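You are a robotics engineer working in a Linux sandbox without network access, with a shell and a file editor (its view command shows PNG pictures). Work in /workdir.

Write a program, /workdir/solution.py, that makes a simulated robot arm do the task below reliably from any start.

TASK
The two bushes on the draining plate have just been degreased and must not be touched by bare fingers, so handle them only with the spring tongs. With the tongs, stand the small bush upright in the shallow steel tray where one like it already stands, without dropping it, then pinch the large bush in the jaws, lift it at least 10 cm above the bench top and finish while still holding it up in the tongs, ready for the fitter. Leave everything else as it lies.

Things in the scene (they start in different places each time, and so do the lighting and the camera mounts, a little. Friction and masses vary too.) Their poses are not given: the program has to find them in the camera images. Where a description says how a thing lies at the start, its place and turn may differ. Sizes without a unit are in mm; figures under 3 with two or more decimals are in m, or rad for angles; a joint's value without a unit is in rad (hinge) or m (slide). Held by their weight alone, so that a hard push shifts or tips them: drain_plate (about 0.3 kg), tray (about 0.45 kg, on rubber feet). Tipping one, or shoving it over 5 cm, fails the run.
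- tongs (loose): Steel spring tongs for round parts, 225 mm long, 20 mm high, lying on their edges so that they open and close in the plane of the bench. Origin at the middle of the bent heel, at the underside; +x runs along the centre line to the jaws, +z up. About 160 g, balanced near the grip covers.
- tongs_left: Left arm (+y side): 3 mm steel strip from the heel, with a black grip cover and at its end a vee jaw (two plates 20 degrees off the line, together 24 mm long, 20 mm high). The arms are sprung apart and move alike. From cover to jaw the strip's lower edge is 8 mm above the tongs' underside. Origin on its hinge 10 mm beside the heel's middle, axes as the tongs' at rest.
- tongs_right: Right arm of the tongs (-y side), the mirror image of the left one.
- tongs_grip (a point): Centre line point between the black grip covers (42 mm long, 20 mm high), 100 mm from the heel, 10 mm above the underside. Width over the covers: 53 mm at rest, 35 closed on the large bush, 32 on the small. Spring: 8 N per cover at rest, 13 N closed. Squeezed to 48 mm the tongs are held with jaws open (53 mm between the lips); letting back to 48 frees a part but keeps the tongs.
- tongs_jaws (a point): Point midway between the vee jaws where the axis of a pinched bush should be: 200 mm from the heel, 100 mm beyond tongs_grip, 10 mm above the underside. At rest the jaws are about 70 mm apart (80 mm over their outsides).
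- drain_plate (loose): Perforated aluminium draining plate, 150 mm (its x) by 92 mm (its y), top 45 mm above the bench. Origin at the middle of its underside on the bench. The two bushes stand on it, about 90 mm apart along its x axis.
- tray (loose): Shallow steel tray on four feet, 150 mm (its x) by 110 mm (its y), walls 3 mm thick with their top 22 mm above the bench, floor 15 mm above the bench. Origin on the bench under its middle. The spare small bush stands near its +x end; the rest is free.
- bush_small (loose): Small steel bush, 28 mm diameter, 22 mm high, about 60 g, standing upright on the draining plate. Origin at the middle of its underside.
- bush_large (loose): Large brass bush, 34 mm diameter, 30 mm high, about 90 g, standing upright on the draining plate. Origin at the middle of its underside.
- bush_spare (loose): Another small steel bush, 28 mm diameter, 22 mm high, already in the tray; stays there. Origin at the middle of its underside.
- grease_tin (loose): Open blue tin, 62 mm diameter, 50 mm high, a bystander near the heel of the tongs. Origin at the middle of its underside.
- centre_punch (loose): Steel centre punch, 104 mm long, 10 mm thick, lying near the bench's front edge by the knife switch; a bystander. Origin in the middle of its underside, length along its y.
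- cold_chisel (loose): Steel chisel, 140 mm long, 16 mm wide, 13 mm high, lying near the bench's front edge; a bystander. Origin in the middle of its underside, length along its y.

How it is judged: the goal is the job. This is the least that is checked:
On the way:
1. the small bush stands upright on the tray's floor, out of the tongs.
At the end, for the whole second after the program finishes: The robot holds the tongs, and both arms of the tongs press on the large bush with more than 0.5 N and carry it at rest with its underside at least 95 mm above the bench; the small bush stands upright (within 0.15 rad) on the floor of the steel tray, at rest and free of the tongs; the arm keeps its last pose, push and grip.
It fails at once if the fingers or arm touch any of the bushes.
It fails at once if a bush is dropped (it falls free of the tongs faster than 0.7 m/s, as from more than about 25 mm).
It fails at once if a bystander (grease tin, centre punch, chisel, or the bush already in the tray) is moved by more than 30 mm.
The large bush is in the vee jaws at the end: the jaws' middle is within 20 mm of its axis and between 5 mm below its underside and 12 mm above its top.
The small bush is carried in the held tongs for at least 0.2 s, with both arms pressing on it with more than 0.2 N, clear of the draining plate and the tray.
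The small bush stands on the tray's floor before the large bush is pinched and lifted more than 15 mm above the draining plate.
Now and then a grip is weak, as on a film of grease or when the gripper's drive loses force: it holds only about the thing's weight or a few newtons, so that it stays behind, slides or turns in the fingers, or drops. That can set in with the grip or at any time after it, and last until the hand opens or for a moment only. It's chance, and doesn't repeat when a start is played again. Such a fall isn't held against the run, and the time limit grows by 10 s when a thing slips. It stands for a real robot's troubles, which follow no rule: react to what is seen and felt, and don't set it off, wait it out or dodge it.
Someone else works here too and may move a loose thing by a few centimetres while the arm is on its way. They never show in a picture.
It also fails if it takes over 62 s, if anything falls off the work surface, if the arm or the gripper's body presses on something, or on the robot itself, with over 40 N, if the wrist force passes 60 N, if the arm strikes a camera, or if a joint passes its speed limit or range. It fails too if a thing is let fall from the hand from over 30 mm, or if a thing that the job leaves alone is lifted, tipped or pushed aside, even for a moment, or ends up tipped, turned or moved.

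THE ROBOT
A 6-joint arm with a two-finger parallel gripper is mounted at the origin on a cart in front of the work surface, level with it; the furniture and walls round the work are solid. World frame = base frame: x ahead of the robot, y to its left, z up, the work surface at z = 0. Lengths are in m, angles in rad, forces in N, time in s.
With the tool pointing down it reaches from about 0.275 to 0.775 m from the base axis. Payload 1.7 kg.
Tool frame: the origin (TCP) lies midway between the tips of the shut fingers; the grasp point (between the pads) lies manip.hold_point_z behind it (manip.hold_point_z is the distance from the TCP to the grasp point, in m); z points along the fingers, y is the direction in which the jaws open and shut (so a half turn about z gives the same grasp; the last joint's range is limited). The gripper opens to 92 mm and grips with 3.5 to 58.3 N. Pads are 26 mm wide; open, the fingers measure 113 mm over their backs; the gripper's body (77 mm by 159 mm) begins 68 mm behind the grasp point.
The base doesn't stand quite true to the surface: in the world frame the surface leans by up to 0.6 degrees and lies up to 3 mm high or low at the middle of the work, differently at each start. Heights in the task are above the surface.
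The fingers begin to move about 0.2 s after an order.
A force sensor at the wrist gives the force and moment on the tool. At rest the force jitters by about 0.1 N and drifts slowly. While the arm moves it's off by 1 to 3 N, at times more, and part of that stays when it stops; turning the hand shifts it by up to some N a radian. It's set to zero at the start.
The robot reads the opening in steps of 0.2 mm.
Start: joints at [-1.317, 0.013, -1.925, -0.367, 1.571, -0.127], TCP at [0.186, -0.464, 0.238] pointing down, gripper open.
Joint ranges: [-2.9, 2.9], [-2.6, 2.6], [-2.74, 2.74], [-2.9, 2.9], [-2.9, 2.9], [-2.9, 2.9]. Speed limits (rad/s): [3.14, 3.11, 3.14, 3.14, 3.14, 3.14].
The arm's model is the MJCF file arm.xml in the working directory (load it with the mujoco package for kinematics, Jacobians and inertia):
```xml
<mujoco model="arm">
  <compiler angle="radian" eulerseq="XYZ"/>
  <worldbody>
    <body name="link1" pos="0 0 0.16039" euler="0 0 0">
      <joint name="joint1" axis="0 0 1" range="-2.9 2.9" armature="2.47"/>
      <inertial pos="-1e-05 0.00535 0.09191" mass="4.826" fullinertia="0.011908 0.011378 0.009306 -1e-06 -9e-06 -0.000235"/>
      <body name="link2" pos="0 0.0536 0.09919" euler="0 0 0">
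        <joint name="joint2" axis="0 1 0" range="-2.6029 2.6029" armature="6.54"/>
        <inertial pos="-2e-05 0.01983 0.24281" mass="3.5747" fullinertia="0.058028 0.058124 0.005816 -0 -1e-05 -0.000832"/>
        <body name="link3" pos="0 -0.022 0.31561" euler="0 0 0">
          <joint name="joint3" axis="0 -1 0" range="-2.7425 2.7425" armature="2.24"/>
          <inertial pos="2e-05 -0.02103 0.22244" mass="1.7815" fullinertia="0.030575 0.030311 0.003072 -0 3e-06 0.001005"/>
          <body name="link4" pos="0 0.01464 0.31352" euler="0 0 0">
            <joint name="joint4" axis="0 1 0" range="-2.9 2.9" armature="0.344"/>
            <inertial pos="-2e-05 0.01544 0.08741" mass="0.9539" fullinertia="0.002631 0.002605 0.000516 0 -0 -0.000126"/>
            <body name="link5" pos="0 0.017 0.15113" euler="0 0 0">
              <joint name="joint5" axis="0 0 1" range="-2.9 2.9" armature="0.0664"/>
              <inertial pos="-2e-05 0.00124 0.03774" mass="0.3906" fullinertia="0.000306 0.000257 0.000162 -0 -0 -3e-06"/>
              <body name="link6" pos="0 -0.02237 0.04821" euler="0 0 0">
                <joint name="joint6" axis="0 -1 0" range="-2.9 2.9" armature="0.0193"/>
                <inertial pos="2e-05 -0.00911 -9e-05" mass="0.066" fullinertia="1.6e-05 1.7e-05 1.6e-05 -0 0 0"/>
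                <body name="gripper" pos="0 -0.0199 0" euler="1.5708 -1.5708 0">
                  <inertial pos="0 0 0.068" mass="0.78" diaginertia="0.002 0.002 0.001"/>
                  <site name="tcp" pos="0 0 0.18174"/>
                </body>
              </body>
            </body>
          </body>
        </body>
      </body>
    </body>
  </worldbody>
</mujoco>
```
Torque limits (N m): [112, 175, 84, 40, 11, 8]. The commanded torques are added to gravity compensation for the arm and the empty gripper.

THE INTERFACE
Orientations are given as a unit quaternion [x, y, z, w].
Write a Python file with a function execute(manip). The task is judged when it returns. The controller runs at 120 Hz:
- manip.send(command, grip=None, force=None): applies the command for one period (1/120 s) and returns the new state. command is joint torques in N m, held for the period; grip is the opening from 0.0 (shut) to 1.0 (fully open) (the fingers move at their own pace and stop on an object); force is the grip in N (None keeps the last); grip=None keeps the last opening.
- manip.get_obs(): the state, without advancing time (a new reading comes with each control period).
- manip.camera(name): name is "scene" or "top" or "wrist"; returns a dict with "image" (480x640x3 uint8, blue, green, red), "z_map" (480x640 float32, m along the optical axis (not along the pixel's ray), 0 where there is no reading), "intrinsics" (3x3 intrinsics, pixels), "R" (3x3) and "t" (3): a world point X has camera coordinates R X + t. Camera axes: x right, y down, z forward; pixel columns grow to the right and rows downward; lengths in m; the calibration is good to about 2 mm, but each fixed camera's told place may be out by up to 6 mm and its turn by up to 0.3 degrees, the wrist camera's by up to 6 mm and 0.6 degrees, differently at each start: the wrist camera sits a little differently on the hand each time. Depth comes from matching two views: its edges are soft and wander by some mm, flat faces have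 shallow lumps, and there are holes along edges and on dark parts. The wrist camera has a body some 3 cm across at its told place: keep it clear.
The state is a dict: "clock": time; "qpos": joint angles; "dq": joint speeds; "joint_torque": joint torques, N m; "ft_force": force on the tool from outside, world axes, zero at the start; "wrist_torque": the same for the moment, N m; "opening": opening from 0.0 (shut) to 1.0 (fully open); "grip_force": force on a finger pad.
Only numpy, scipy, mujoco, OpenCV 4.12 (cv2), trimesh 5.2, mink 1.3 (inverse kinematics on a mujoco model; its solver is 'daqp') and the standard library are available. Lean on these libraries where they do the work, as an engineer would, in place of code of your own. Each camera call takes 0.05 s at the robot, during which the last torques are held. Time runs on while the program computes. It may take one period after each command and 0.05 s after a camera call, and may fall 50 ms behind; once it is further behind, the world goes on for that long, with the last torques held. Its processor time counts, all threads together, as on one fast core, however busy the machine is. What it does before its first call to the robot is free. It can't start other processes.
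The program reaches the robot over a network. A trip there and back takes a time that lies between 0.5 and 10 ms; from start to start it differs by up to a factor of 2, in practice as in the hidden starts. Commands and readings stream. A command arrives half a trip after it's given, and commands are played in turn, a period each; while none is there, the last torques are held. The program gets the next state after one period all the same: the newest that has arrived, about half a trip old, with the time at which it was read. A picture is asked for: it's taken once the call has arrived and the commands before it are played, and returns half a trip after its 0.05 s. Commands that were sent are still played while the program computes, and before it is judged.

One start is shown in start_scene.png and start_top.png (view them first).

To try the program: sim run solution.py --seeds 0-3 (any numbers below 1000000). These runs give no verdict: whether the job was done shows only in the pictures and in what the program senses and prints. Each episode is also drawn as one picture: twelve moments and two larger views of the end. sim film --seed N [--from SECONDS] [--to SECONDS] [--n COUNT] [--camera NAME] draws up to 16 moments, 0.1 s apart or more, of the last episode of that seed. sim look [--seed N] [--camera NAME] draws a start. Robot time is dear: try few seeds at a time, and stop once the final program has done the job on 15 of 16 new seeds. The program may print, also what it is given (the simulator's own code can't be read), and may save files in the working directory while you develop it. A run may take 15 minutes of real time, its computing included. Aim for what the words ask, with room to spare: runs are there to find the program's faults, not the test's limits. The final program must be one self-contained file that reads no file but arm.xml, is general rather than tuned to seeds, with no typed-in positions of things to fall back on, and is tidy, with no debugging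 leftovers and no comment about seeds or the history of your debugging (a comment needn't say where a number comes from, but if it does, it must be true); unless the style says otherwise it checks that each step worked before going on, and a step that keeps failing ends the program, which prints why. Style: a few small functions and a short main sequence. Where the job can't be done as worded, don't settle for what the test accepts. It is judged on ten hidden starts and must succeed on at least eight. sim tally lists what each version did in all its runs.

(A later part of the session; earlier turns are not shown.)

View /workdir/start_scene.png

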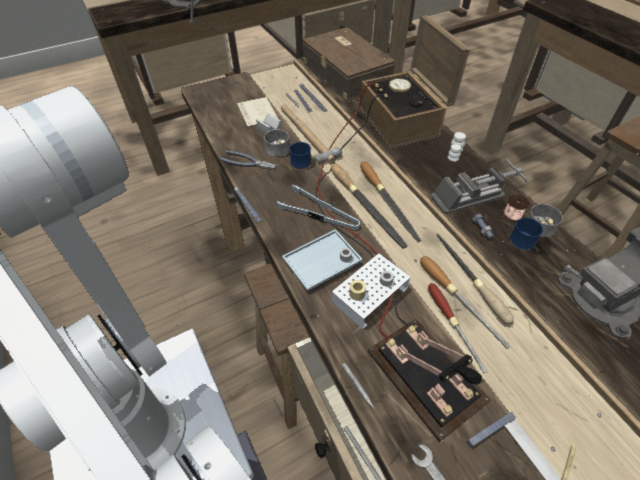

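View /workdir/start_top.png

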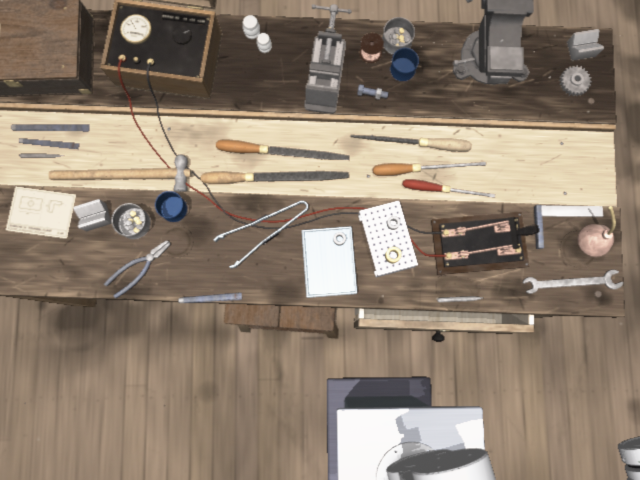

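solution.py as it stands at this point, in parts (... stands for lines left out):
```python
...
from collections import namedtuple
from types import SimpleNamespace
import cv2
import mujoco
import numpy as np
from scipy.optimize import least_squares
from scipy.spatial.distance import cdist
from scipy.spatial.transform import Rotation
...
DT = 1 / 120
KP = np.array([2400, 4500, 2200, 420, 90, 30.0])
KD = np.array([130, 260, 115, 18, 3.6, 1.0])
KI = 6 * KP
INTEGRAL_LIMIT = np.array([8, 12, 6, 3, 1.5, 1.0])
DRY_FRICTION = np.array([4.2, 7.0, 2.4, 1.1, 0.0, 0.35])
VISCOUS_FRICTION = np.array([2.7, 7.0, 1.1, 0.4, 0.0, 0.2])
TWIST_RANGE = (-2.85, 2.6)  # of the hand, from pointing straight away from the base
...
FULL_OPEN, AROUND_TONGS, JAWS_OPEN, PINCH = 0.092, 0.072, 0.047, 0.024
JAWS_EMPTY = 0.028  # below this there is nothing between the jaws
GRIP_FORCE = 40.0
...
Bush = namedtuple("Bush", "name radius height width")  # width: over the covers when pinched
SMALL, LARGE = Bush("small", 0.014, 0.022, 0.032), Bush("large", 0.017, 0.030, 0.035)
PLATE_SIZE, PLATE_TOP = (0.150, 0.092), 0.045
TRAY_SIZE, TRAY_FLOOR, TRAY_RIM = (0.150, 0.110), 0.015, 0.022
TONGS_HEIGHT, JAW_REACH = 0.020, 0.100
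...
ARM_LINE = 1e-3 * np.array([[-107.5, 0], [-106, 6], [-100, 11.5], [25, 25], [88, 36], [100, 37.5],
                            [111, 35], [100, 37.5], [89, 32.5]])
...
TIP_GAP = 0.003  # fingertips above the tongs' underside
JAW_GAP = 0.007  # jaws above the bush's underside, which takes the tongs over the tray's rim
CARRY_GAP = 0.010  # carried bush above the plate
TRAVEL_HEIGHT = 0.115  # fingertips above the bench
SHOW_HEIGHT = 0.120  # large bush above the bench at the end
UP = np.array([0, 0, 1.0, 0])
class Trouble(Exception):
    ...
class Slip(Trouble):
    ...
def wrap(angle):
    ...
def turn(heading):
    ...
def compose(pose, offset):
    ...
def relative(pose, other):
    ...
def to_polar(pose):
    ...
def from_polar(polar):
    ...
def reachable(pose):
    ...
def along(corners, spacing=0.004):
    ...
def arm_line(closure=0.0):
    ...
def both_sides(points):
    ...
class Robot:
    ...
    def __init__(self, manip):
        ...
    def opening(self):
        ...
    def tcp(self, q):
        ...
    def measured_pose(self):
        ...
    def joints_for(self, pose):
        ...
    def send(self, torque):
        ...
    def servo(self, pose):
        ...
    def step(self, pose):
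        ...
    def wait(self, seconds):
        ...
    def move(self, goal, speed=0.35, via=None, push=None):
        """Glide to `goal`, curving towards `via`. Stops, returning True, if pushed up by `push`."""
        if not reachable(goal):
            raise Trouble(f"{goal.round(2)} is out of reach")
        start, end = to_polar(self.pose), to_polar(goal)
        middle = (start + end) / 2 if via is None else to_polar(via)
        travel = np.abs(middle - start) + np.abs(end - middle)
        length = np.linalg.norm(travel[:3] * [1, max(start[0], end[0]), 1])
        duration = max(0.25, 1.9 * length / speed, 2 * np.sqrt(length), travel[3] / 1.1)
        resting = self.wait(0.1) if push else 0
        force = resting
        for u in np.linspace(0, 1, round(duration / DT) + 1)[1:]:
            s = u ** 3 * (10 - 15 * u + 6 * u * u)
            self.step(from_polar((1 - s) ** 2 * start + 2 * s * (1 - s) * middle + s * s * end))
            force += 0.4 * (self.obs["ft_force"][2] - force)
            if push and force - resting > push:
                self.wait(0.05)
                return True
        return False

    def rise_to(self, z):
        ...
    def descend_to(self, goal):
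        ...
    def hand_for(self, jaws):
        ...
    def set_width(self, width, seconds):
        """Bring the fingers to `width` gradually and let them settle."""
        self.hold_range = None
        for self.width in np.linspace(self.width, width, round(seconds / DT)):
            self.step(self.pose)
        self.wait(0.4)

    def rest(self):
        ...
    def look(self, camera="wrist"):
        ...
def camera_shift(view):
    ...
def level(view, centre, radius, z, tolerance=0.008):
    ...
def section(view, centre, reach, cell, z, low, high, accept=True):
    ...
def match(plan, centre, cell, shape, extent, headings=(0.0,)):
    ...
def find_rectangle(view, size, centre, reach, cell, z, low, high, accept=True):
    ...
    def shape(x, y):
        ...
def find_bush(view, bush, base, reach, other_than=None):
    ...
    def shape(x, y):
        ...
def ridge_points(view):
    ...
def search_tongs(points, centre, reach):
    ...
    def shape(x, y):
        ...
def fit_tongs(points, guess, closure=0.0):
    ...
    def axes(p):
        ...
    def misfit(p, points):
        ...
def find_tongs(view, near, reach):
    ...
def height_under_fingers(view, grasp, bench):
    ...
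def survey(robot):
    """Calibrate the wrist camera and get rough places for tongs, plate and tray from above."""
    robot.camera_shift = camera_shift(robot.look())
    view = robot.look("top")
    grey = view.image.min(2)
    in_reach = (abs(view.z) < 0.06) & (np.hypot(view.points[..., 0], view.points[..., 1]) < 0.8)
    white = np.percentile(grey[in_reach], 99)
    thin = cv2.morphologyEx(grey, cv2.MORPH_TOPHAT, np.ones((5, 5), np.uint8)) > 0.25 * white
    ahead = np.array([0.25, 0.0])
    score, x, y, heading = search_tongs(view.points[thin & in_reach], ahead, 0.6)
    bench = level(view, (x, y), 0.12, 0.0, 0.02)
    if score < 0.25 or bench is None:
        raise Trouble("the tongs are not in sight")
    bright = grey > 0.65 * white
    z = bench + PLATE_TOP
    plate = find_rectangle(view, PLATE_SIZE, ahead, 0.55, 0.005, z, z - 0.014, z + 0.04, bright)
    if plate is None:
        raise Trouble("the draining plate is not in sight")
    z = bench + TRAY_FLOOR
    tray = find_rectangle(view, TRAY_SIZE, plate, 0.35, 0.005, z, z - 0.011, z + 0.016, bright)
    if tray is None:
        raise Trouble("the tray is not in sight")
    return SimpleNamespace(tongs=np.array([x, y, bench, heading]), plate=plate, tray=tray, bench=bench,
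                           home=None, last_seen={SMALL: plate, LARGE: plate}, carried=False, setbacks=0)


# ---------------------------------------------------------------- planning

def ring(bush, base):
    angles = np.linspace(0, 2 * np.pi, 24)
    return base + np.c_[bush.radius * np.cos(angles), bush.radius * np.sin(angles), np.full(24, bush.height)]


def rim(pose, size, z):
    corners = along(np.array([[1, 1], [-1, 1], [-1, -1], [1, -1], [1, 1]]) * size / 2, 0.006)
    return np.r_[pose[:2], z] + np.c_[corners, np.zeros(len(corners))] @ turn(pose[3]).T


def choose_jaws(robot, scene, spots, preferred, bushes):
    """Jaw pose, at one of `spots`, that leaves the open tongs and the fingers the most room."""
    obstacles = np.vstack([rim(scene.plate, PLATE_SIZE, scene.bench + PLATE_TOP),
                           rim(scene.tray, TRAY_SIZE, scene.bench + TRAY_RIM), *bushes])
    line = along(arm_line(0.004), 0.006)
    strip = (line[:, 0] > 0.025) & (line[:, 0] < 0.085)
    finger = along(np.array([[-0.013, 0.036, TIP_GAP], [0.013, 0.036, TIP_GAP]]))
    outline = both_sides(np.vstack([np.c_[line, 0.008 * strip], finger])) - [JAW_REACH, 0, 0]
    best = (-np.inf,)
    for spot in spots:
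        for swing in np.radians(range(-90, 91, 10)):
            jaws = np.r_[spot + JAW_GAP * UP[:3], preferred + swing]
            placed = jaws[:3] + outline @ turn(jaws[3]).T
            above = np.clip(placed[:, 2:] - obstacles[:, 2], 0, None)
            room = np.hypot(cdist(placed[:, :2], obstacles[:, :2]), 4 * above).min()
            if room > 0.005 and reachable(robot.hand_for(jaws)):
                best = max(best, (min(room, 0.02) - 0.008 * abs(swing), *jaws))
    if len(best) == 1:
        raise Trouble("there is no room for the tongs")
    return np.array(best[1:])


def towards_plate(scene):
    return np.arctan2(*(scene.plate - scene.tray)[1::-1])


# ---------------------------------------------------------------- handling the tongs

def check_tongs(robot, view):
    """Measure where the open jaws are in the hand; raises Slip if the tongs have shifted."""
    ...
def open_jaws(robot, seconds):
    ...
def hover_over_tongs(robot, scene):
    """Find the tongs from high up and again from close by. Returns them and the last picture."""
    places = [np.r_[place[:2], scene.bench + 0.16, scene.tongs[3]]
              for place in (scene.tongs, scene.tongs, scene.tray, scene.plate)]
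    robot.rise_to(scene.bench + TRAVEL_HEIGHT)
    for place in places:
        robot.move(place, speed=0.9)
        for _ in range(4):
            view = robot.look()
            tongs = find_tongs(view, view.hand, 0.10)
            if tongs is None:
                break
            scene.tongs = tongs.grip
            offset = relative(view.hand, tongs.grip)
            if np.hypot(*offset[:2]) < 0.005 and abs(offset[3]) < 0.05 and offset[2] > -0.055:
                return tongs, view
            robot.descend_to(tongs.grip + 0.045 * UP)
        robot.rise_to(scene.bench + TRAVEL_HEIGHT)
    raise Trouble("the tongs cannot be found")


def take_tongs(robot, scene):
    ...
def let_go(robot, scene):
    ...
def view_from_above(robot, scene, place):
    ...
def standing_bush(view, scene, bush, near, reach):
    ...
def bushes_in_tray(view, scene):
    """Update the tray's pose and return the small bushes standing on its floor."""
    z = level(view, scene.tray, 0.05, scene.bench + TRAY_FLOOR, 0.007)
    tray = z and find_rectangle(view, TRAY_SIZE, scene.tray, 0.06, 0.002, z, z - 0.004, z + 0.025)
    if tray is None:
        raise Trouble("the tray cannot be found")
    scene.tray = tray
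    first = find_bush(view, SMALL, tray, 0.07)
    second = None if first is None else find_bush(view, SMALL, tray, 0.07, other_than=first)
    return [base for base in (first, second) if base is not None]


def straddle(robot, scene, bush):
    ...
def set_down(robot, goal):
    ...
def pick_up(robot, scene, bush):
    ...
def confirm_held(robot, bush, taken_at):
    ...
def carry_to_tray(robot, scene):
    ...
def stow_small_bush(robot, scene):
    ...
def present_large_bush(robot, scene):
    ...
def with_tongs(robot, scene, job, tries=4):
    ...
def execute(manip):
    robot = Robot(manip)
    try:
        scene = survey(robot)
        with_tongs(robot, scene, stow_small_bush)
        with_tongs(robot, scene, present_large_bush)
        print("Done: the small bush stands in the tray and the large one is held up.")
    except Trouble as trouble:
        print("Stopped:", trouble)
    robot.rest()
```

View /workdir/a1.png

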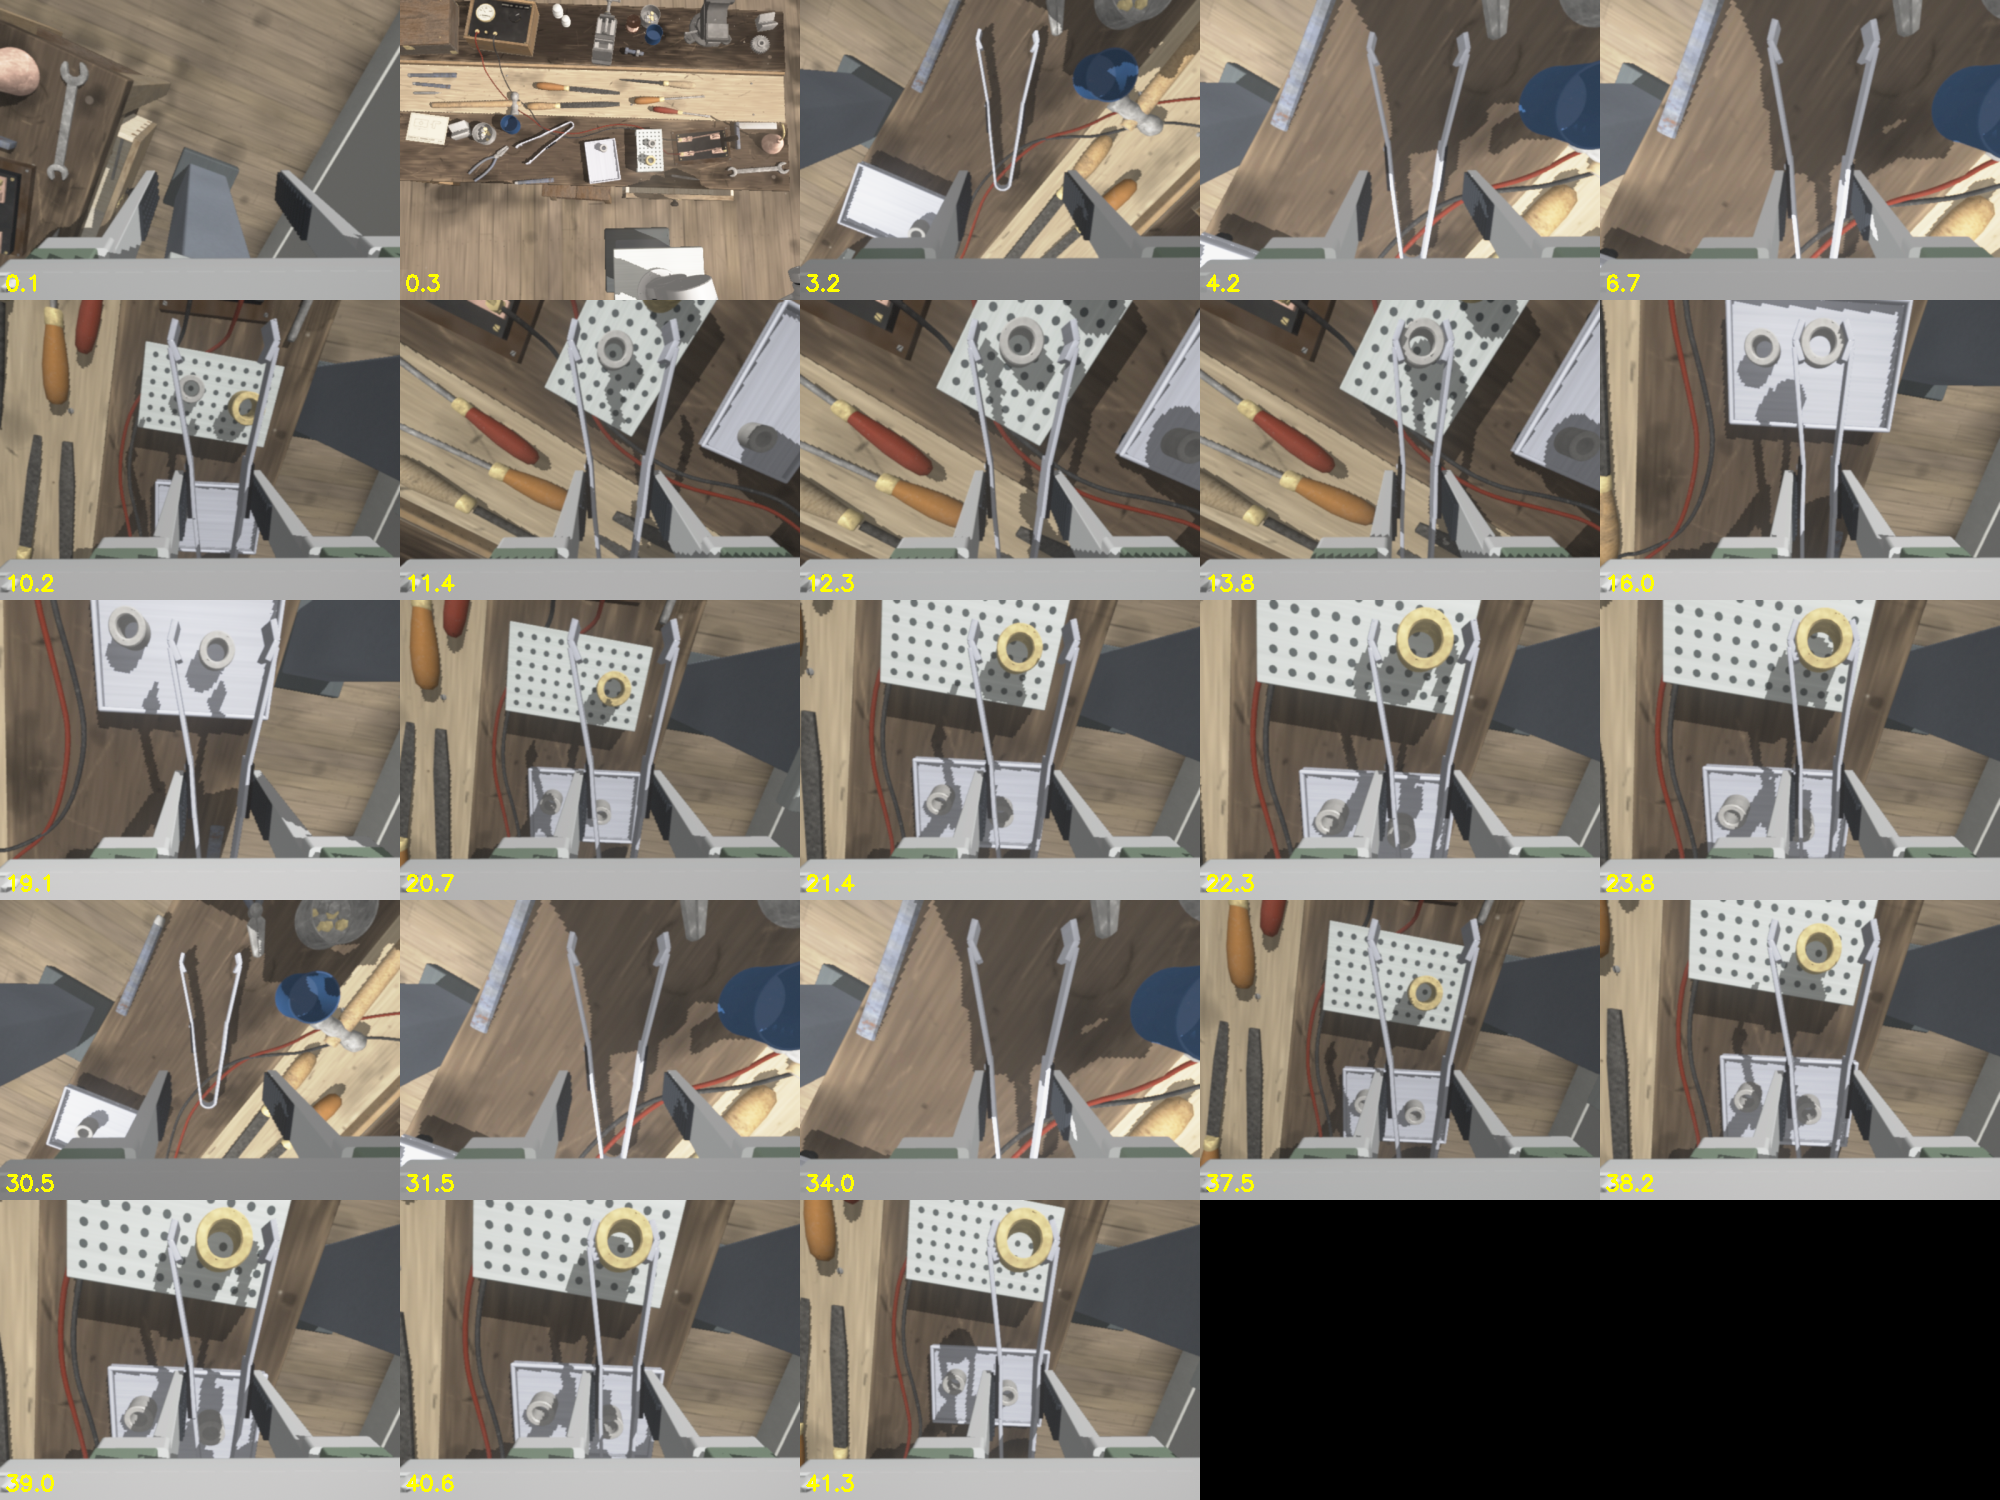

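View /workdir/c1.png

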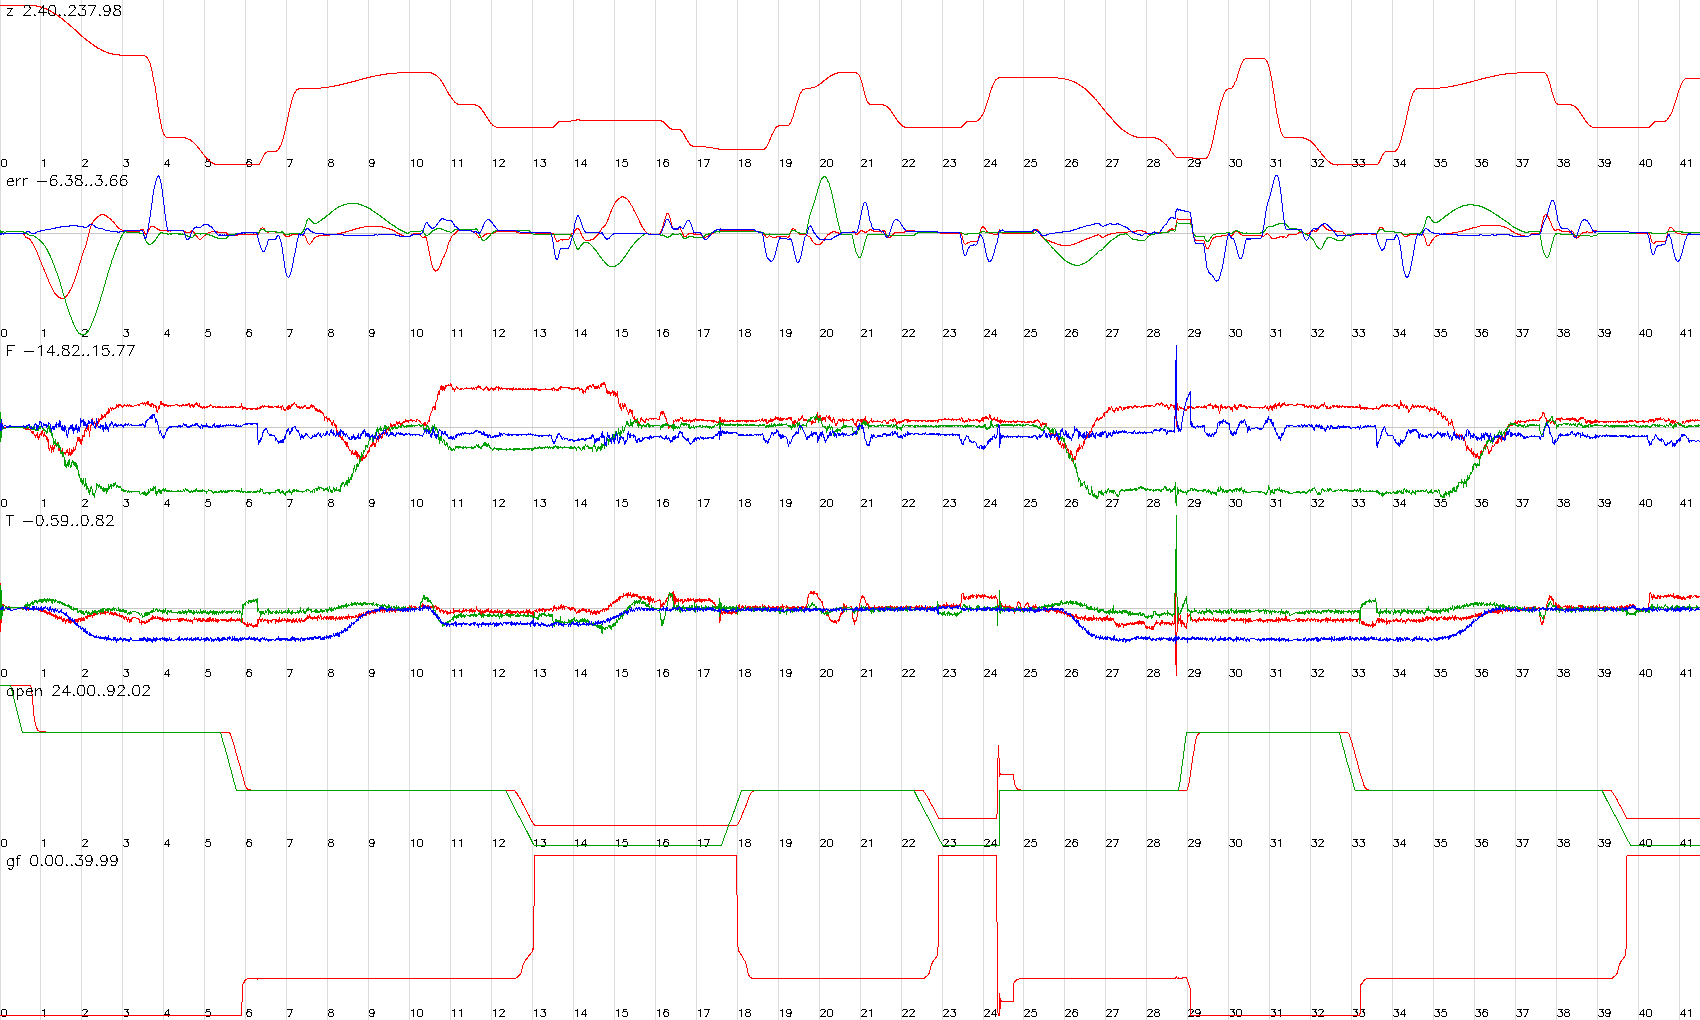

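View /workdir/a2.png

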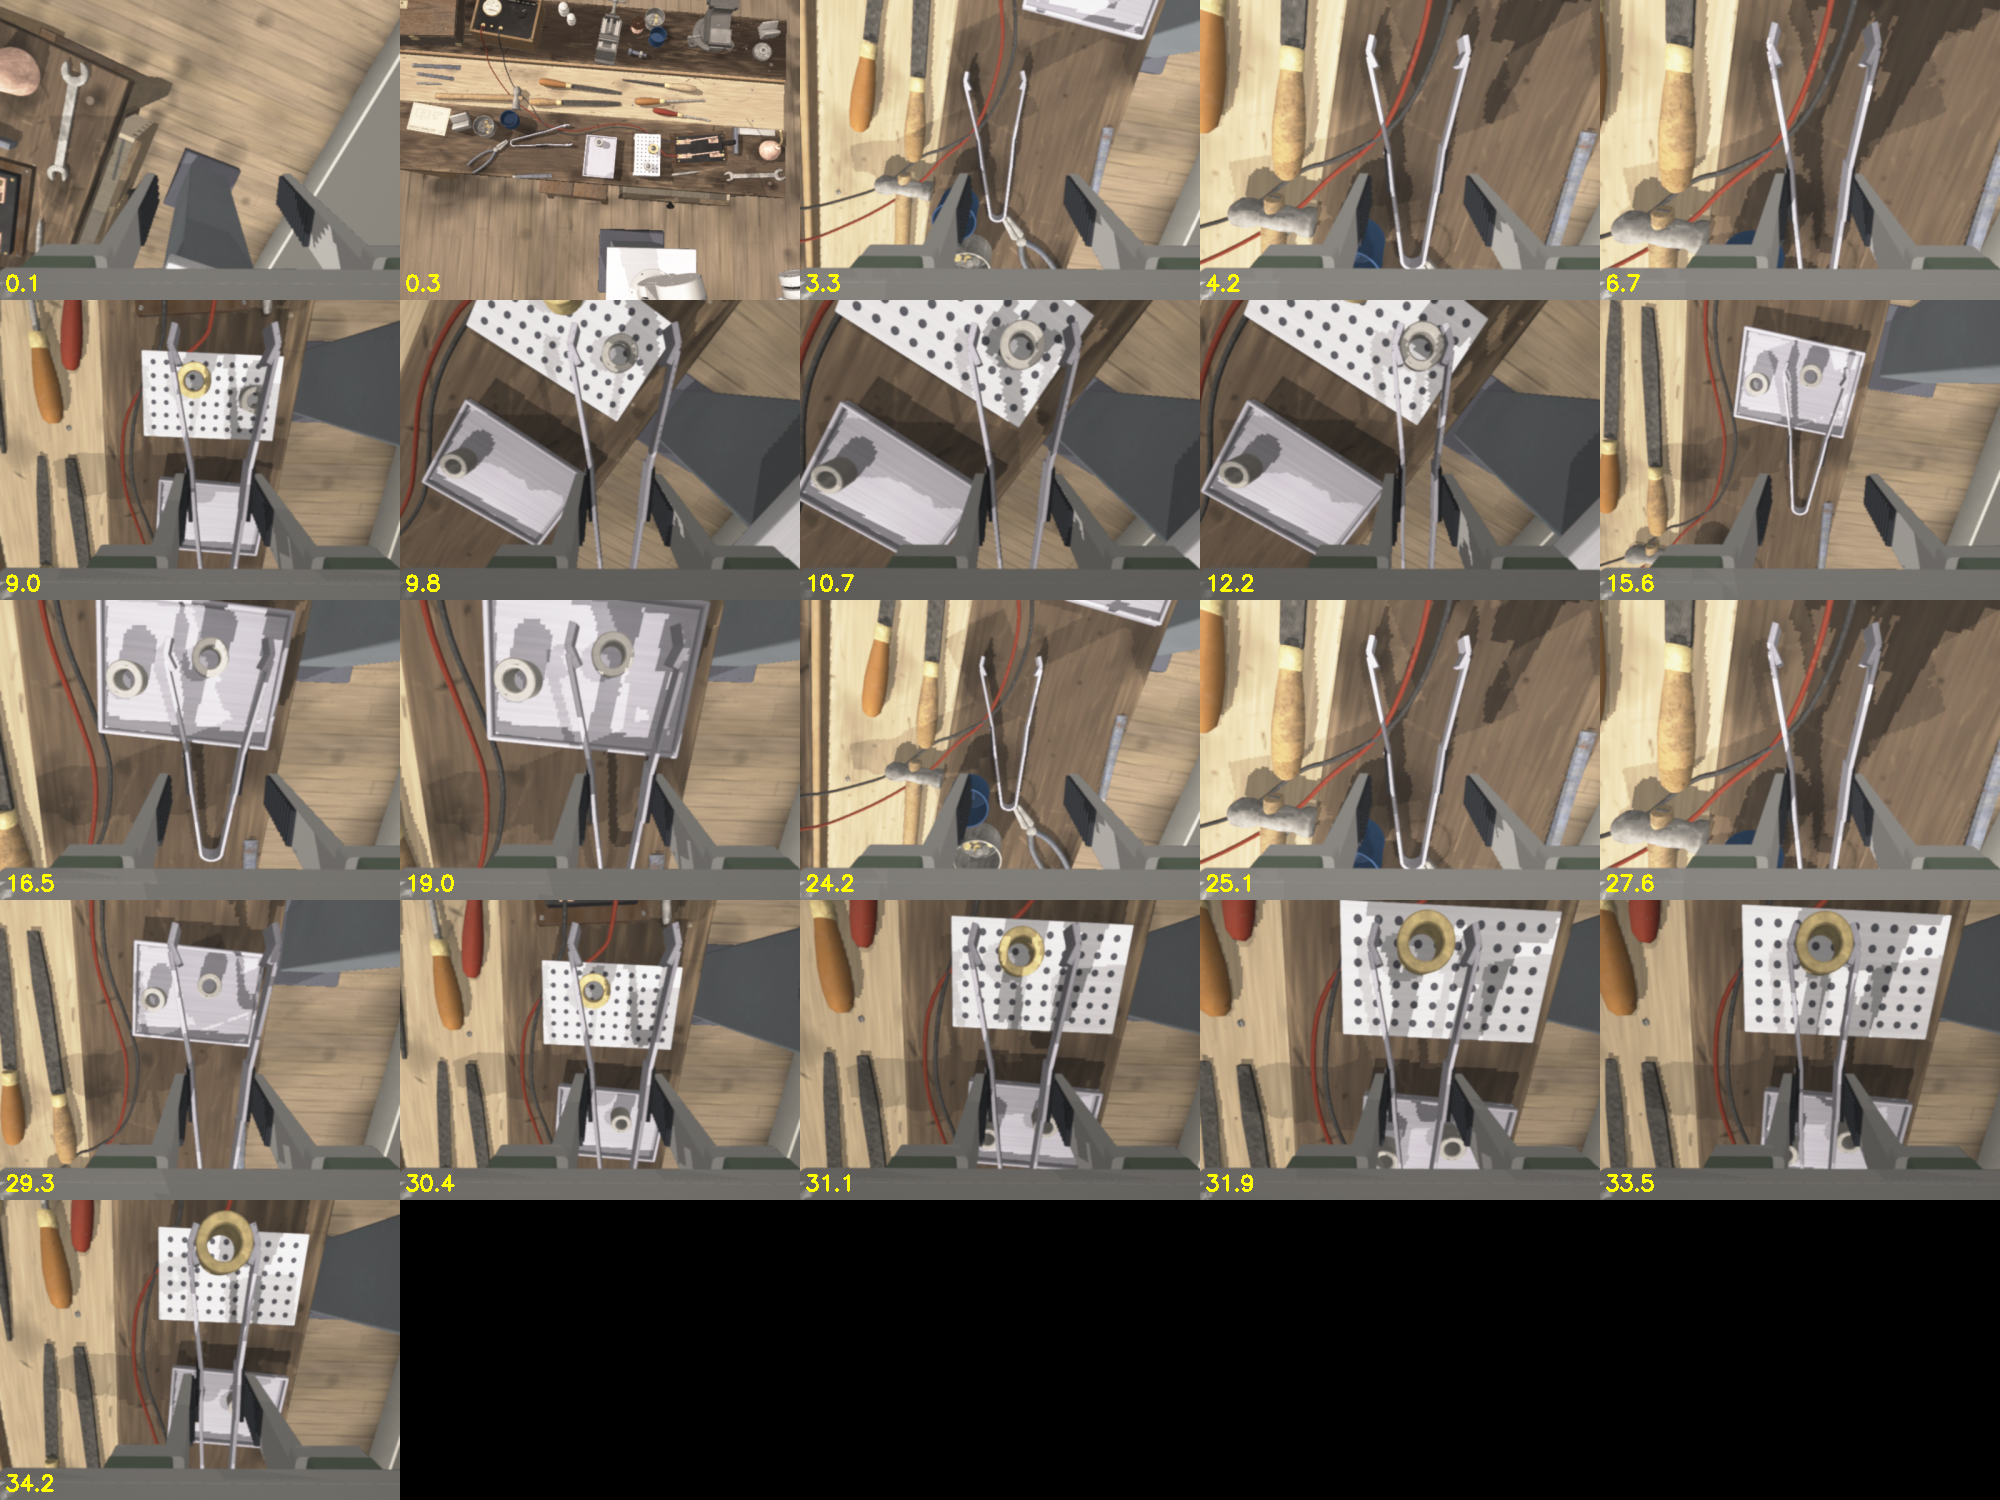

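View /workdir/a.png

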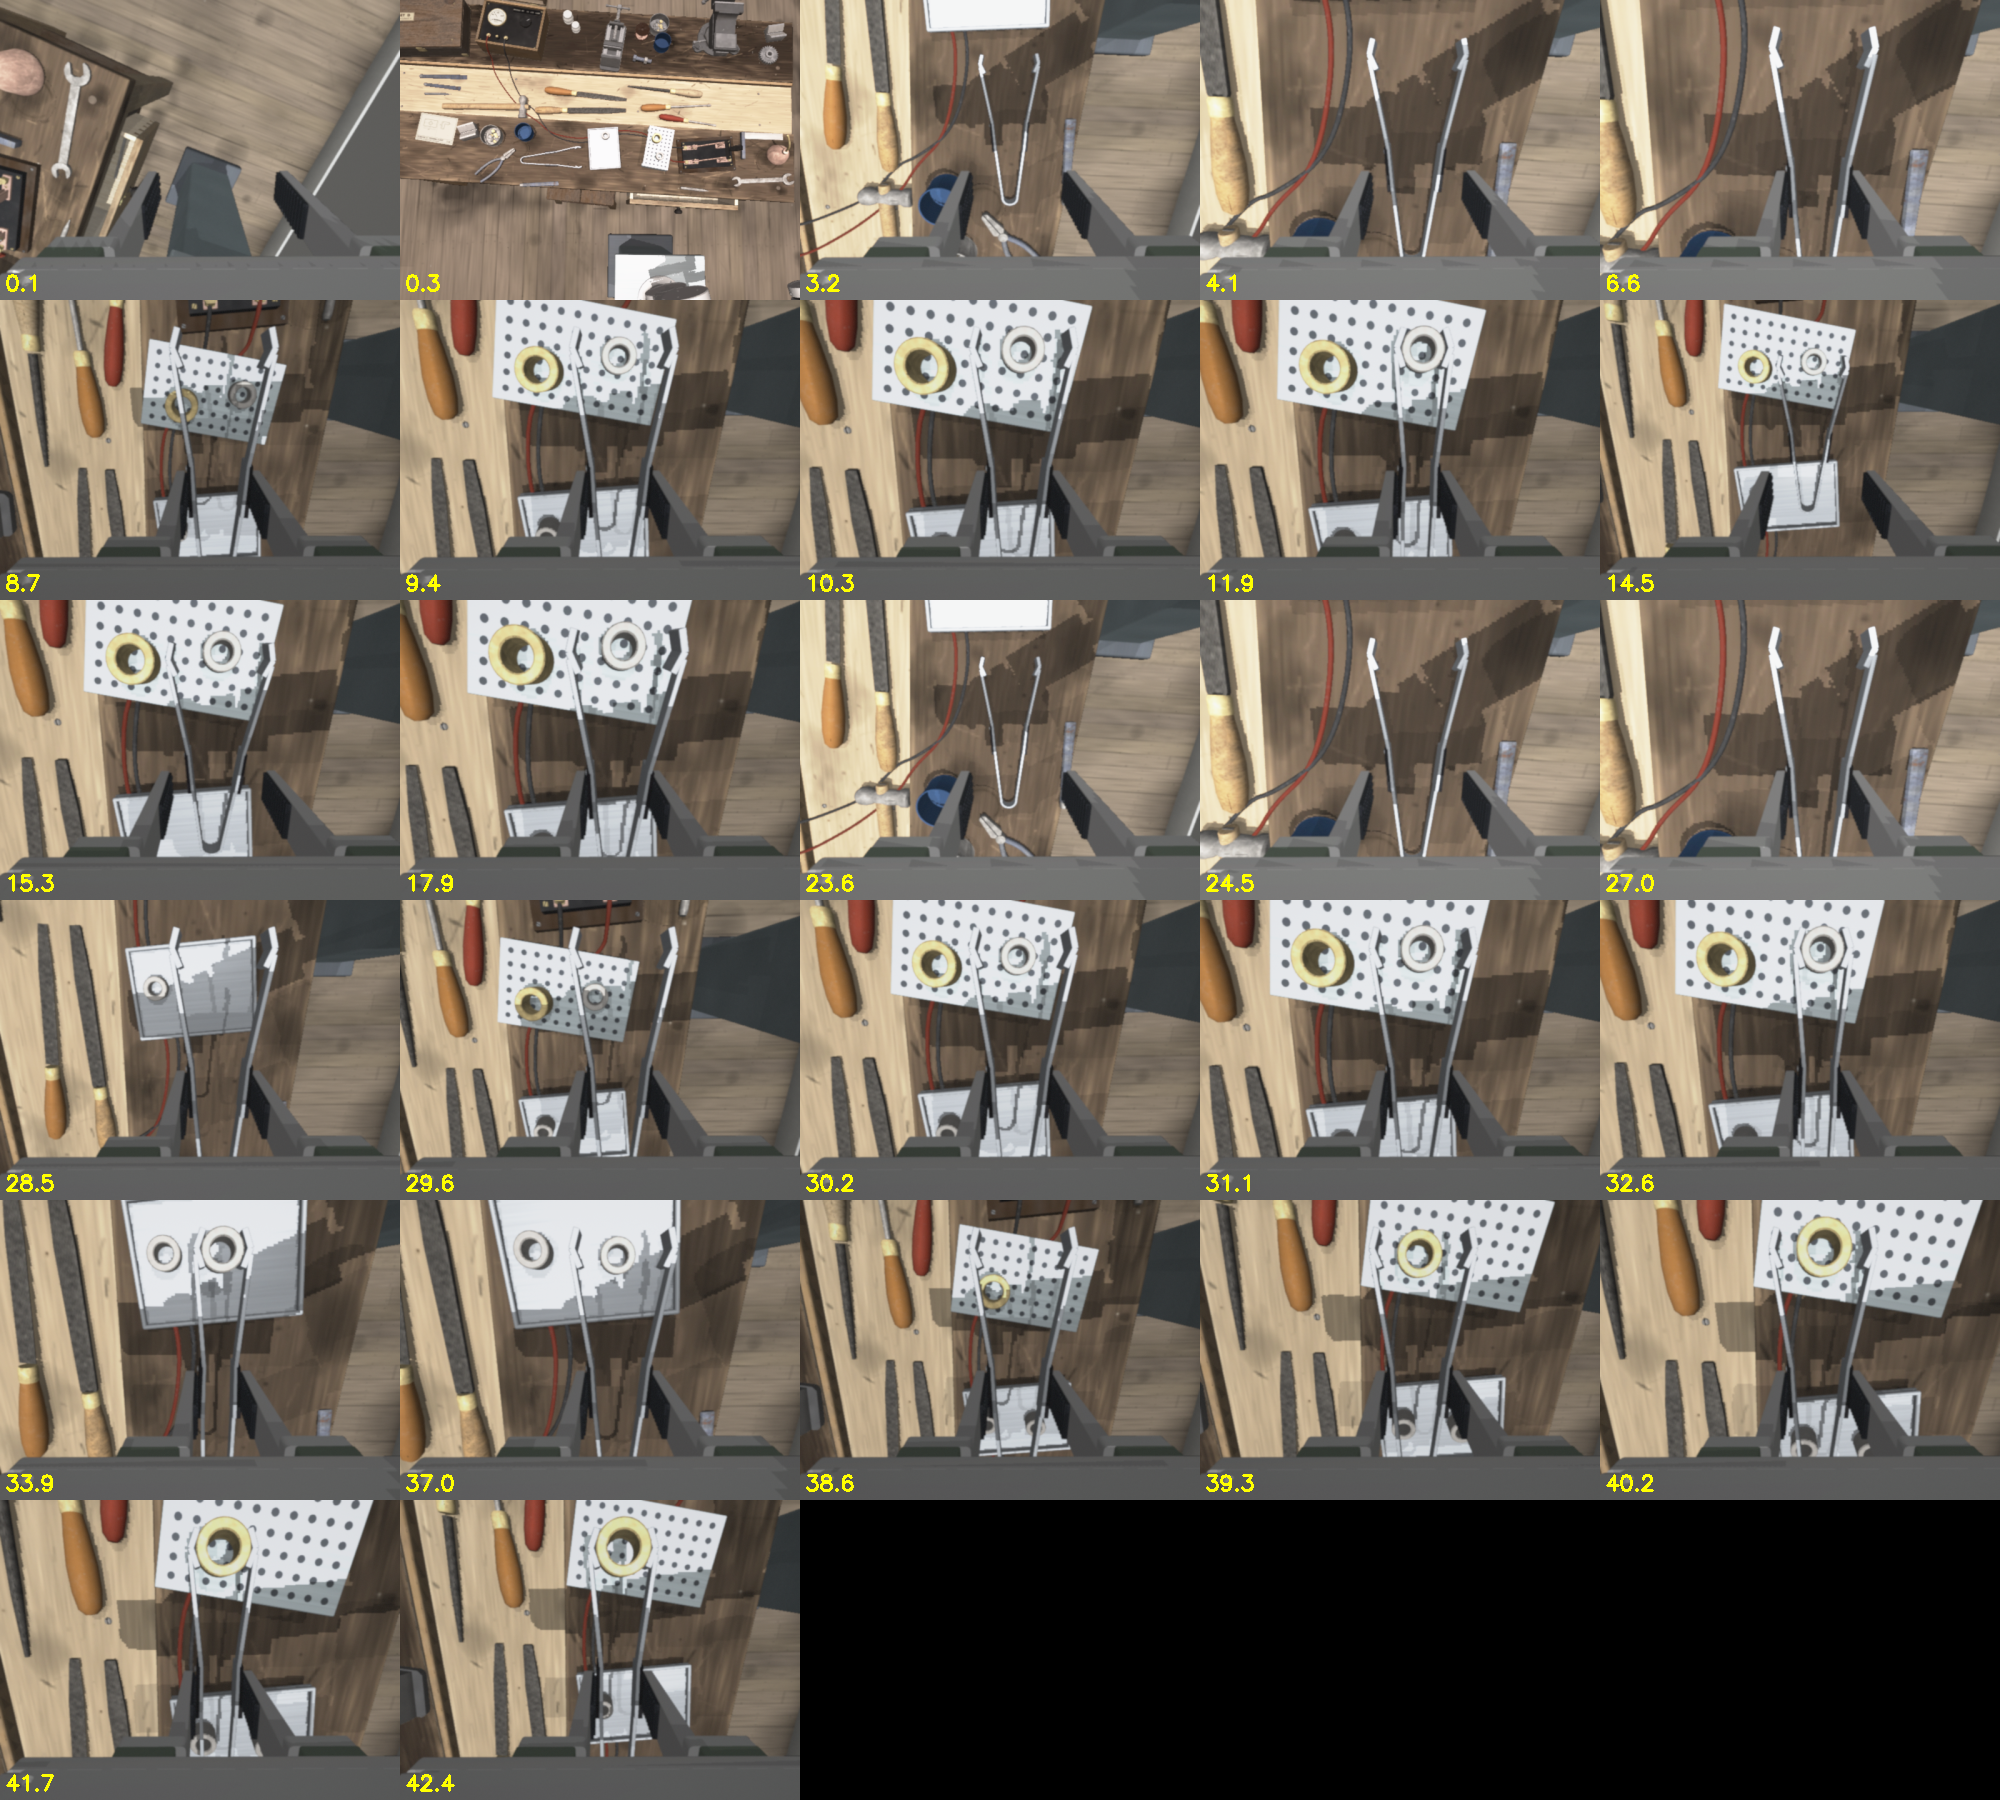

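```bash
cd /workdir; cat > p2.py <<'E'
s=open('solution.py').read()
def rep(a,b):
    global s
    assert s.count(a)==1,a
    s=s.replace(a,b)
rep("travel[3] / 1.1)","travel[3] * (0.9 if via is None else 1.2))")
rep("(min(room, 0.02) - 0.008 * abs(swing), *jaws)","(np.log(min(room, 0.025)) - 1.5 * abs(swing), *jaws)")
rep('''    obstacles = np.vstack([rim(scene.plate, PLATE_SIZE, scene.bench + PLATE_TOP),
                           rim(scene.tray, TRAY_SIZE, scene.bench + TRAY_RIM), *bushes])''','''    clutter = scene.clutter[np.hypot(*(scene.clutter - spots[0])[:, :2].T) < 0.28]
    obstacles = np.vstack([rim(scene.plate, PLATE_SIZE, scene.bench + PLATE_TOP),
                           rim(scene.tray, TRAY_SIZE, scene.bench + TRAY_RIM), clutter, *bushes])''')
rep('''    return SimpleNamespace(tongs=np.array([x, y, bench, heading]), plate=plate, tray=tray, bench=bench,
                           home=None, last_seen={SMALL: plate, LARGE: plate}, carried=False, setbacks=0)''','''    tall = view.points[in_reach & (view.z > bench + 0.025)][::5]
    clutter = tall[cdist(tall[:, :2], [plate[:2], tray[:2]]).min(1) > 0.11]
    return SimpleNamespace(tongs=np.array([x, y, bench, heading]), plate=plate, tray=tray, bench=bench,
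                           clutter=clutter, last_seen={SMALL: plate, LARGE: plate},
                           home=None, carried=False, setbacks=0)''')
rep("(scene.tongs, scene.tongs, scene.tray, scene.plate)","(scene.tongs, scene.tray, scene.plate)")
rep('''        for self.width in np.linspace(self.width, width, round(seconds / DT)):
''','''        for between in np.linspace(self.width, width, round(seconds / DT)):
            self.width = between
''')
rep('''    tray = z and find_rectangle(view, TRAY_SIZE, scene.tray, 0.06, 0.002, z, z - 0.004, z + 0.025)
''','''    tray = None
    if z is not None:
        tray = find_rectangle(view, TRAY_SIZE, scene.tray, 0.06, 0.002, z, z - 0.004, z + 0.025)
''')
rep("Done: the small bush stands in the tray and the large one is held up.","Done: the small bush was stood in the tray and the large one is held up.")
rep('''def ring(bush, base):
''','''def ring(bush, base):
    """Points round the top of a bush."""
''')
rep('''def rim(pose, size, z):
''','''def rim(pose, size, z):
    """Points round the edge of the plate or the tray."""
''')
rep('''def towards_plate(scene):
''','''def towards_plate(scene):
    """Heading from the tray to the plate; it keeps the hand off the plate at both places."""
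''')
rep("""Jaw pose, at one of `spots`, that leaves the open tongs and the fingers the most room.""","""Jaw pose at one of `spots` with room for the open tongs and fingers, near the preferred heading.""")
open('solution.py','w').write(s)
E
python p2.py
cat > t8.py <<'E'
import pickle,glob,numpy as np,time,ast,solution as S
exec(open('t6.py').read().split('m0=')[0].split('True)')[1])
for f in sorted(glob.glob('d/r*.pkl')):
    L,C,ev=pickle.load(open(f,'rb'))
    r=S.Robot(M(C[0][2],{'wrist':C[0][1],'top':C[1][1]}));sc=S.survey(r);r.jaws=np.array([.1,0,-.003,0])
    B=[ast.literal_eval(e.split('find_bush ')[1]) for e in ev if 'find_bush' in e and 'None' not in e]
    sm,lg=[np.array(next(b[1] for b in B if b[0]==n))/1e3 for n in('small','large')];sc.bench=sm[2]-.045
    sp=np.array(next(b[1] for b in B if b[0]=='small' and b[1][2]<30))/1e3
    h=S.towards_plate(sc);t=time.time();a=S.choose_jaws(r,sc,[sm],h,[S.ring(S.LARGE,lg)]);sc.tray[2]=sp[2]
    b=S.choose_jaws(r,sc,[S.compose(sc.tray,np.array([x,0,0,0]))[:3] for x in np.linspace(-.024,.024,9)],h,[S.ring(S.SMALL,sp)])
    print(f,len(sc.clutter),'sep %.0f'%(1e3*np.linalg.norm(sm-lg)),np.degrees([a[3]-h,b[3]-h]).round(),'from spare %.0f'%(1e3*np.linalg.norm(b[:2]-sp[:2])),round(time.time()-t,2))
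E
python t8.py
```

```text
d/r15613809.pkl 599 sep 70 [0. 0.] from spare 76 0.07
d/r15613885.pkl 506 sep 75 [ 0. 10.] from spare 69 0.12
d/r15716387.pkl 621 sep 77 [0. 0.] from spare 67 0.13
d/r15718661.pkl 444 sep 63 [0. 0.] from spare 71 0.12
d/r15718768.pkl 452 sep 62 [ 0. 10.] from spare 67 0.11
d/r15721951.pkl 706 sep 64 [0. 0.] from spare 69 0.09
d/r15790341.pkl 643 sep 62 [ 0. 10.] from spare 69 0.08
d/r15794043.pkl 619 sep 58 [ 0. 20.] from spare 69 0.1
d/r15795333.pkl 455 sep 58 [  0. -10.] from spare 68 0.1
d/r15797819.pkl 742 sep 80 [0. 0.] from spare 68 0.12
d/r15851708.pkl 561 sep 83 [  0. -10.] from spare 76 0.1
d/r15854557.pkl 794 sep 76 [ 0. 10.] from spare 72 0.12
d/r16211788.pkl 660 sep 71 [0. 0.] from spare 65 0.12
d/r16220641.pkl 729 sep 64 [0. 0.] from spare 65 0.12
d/r16235866.pkl 723 sep 61 [0. 0.] from spare 67 0.11
d/r16252992.pkl 683 sep 63 [0. 0.] from spare 69 0.12
```

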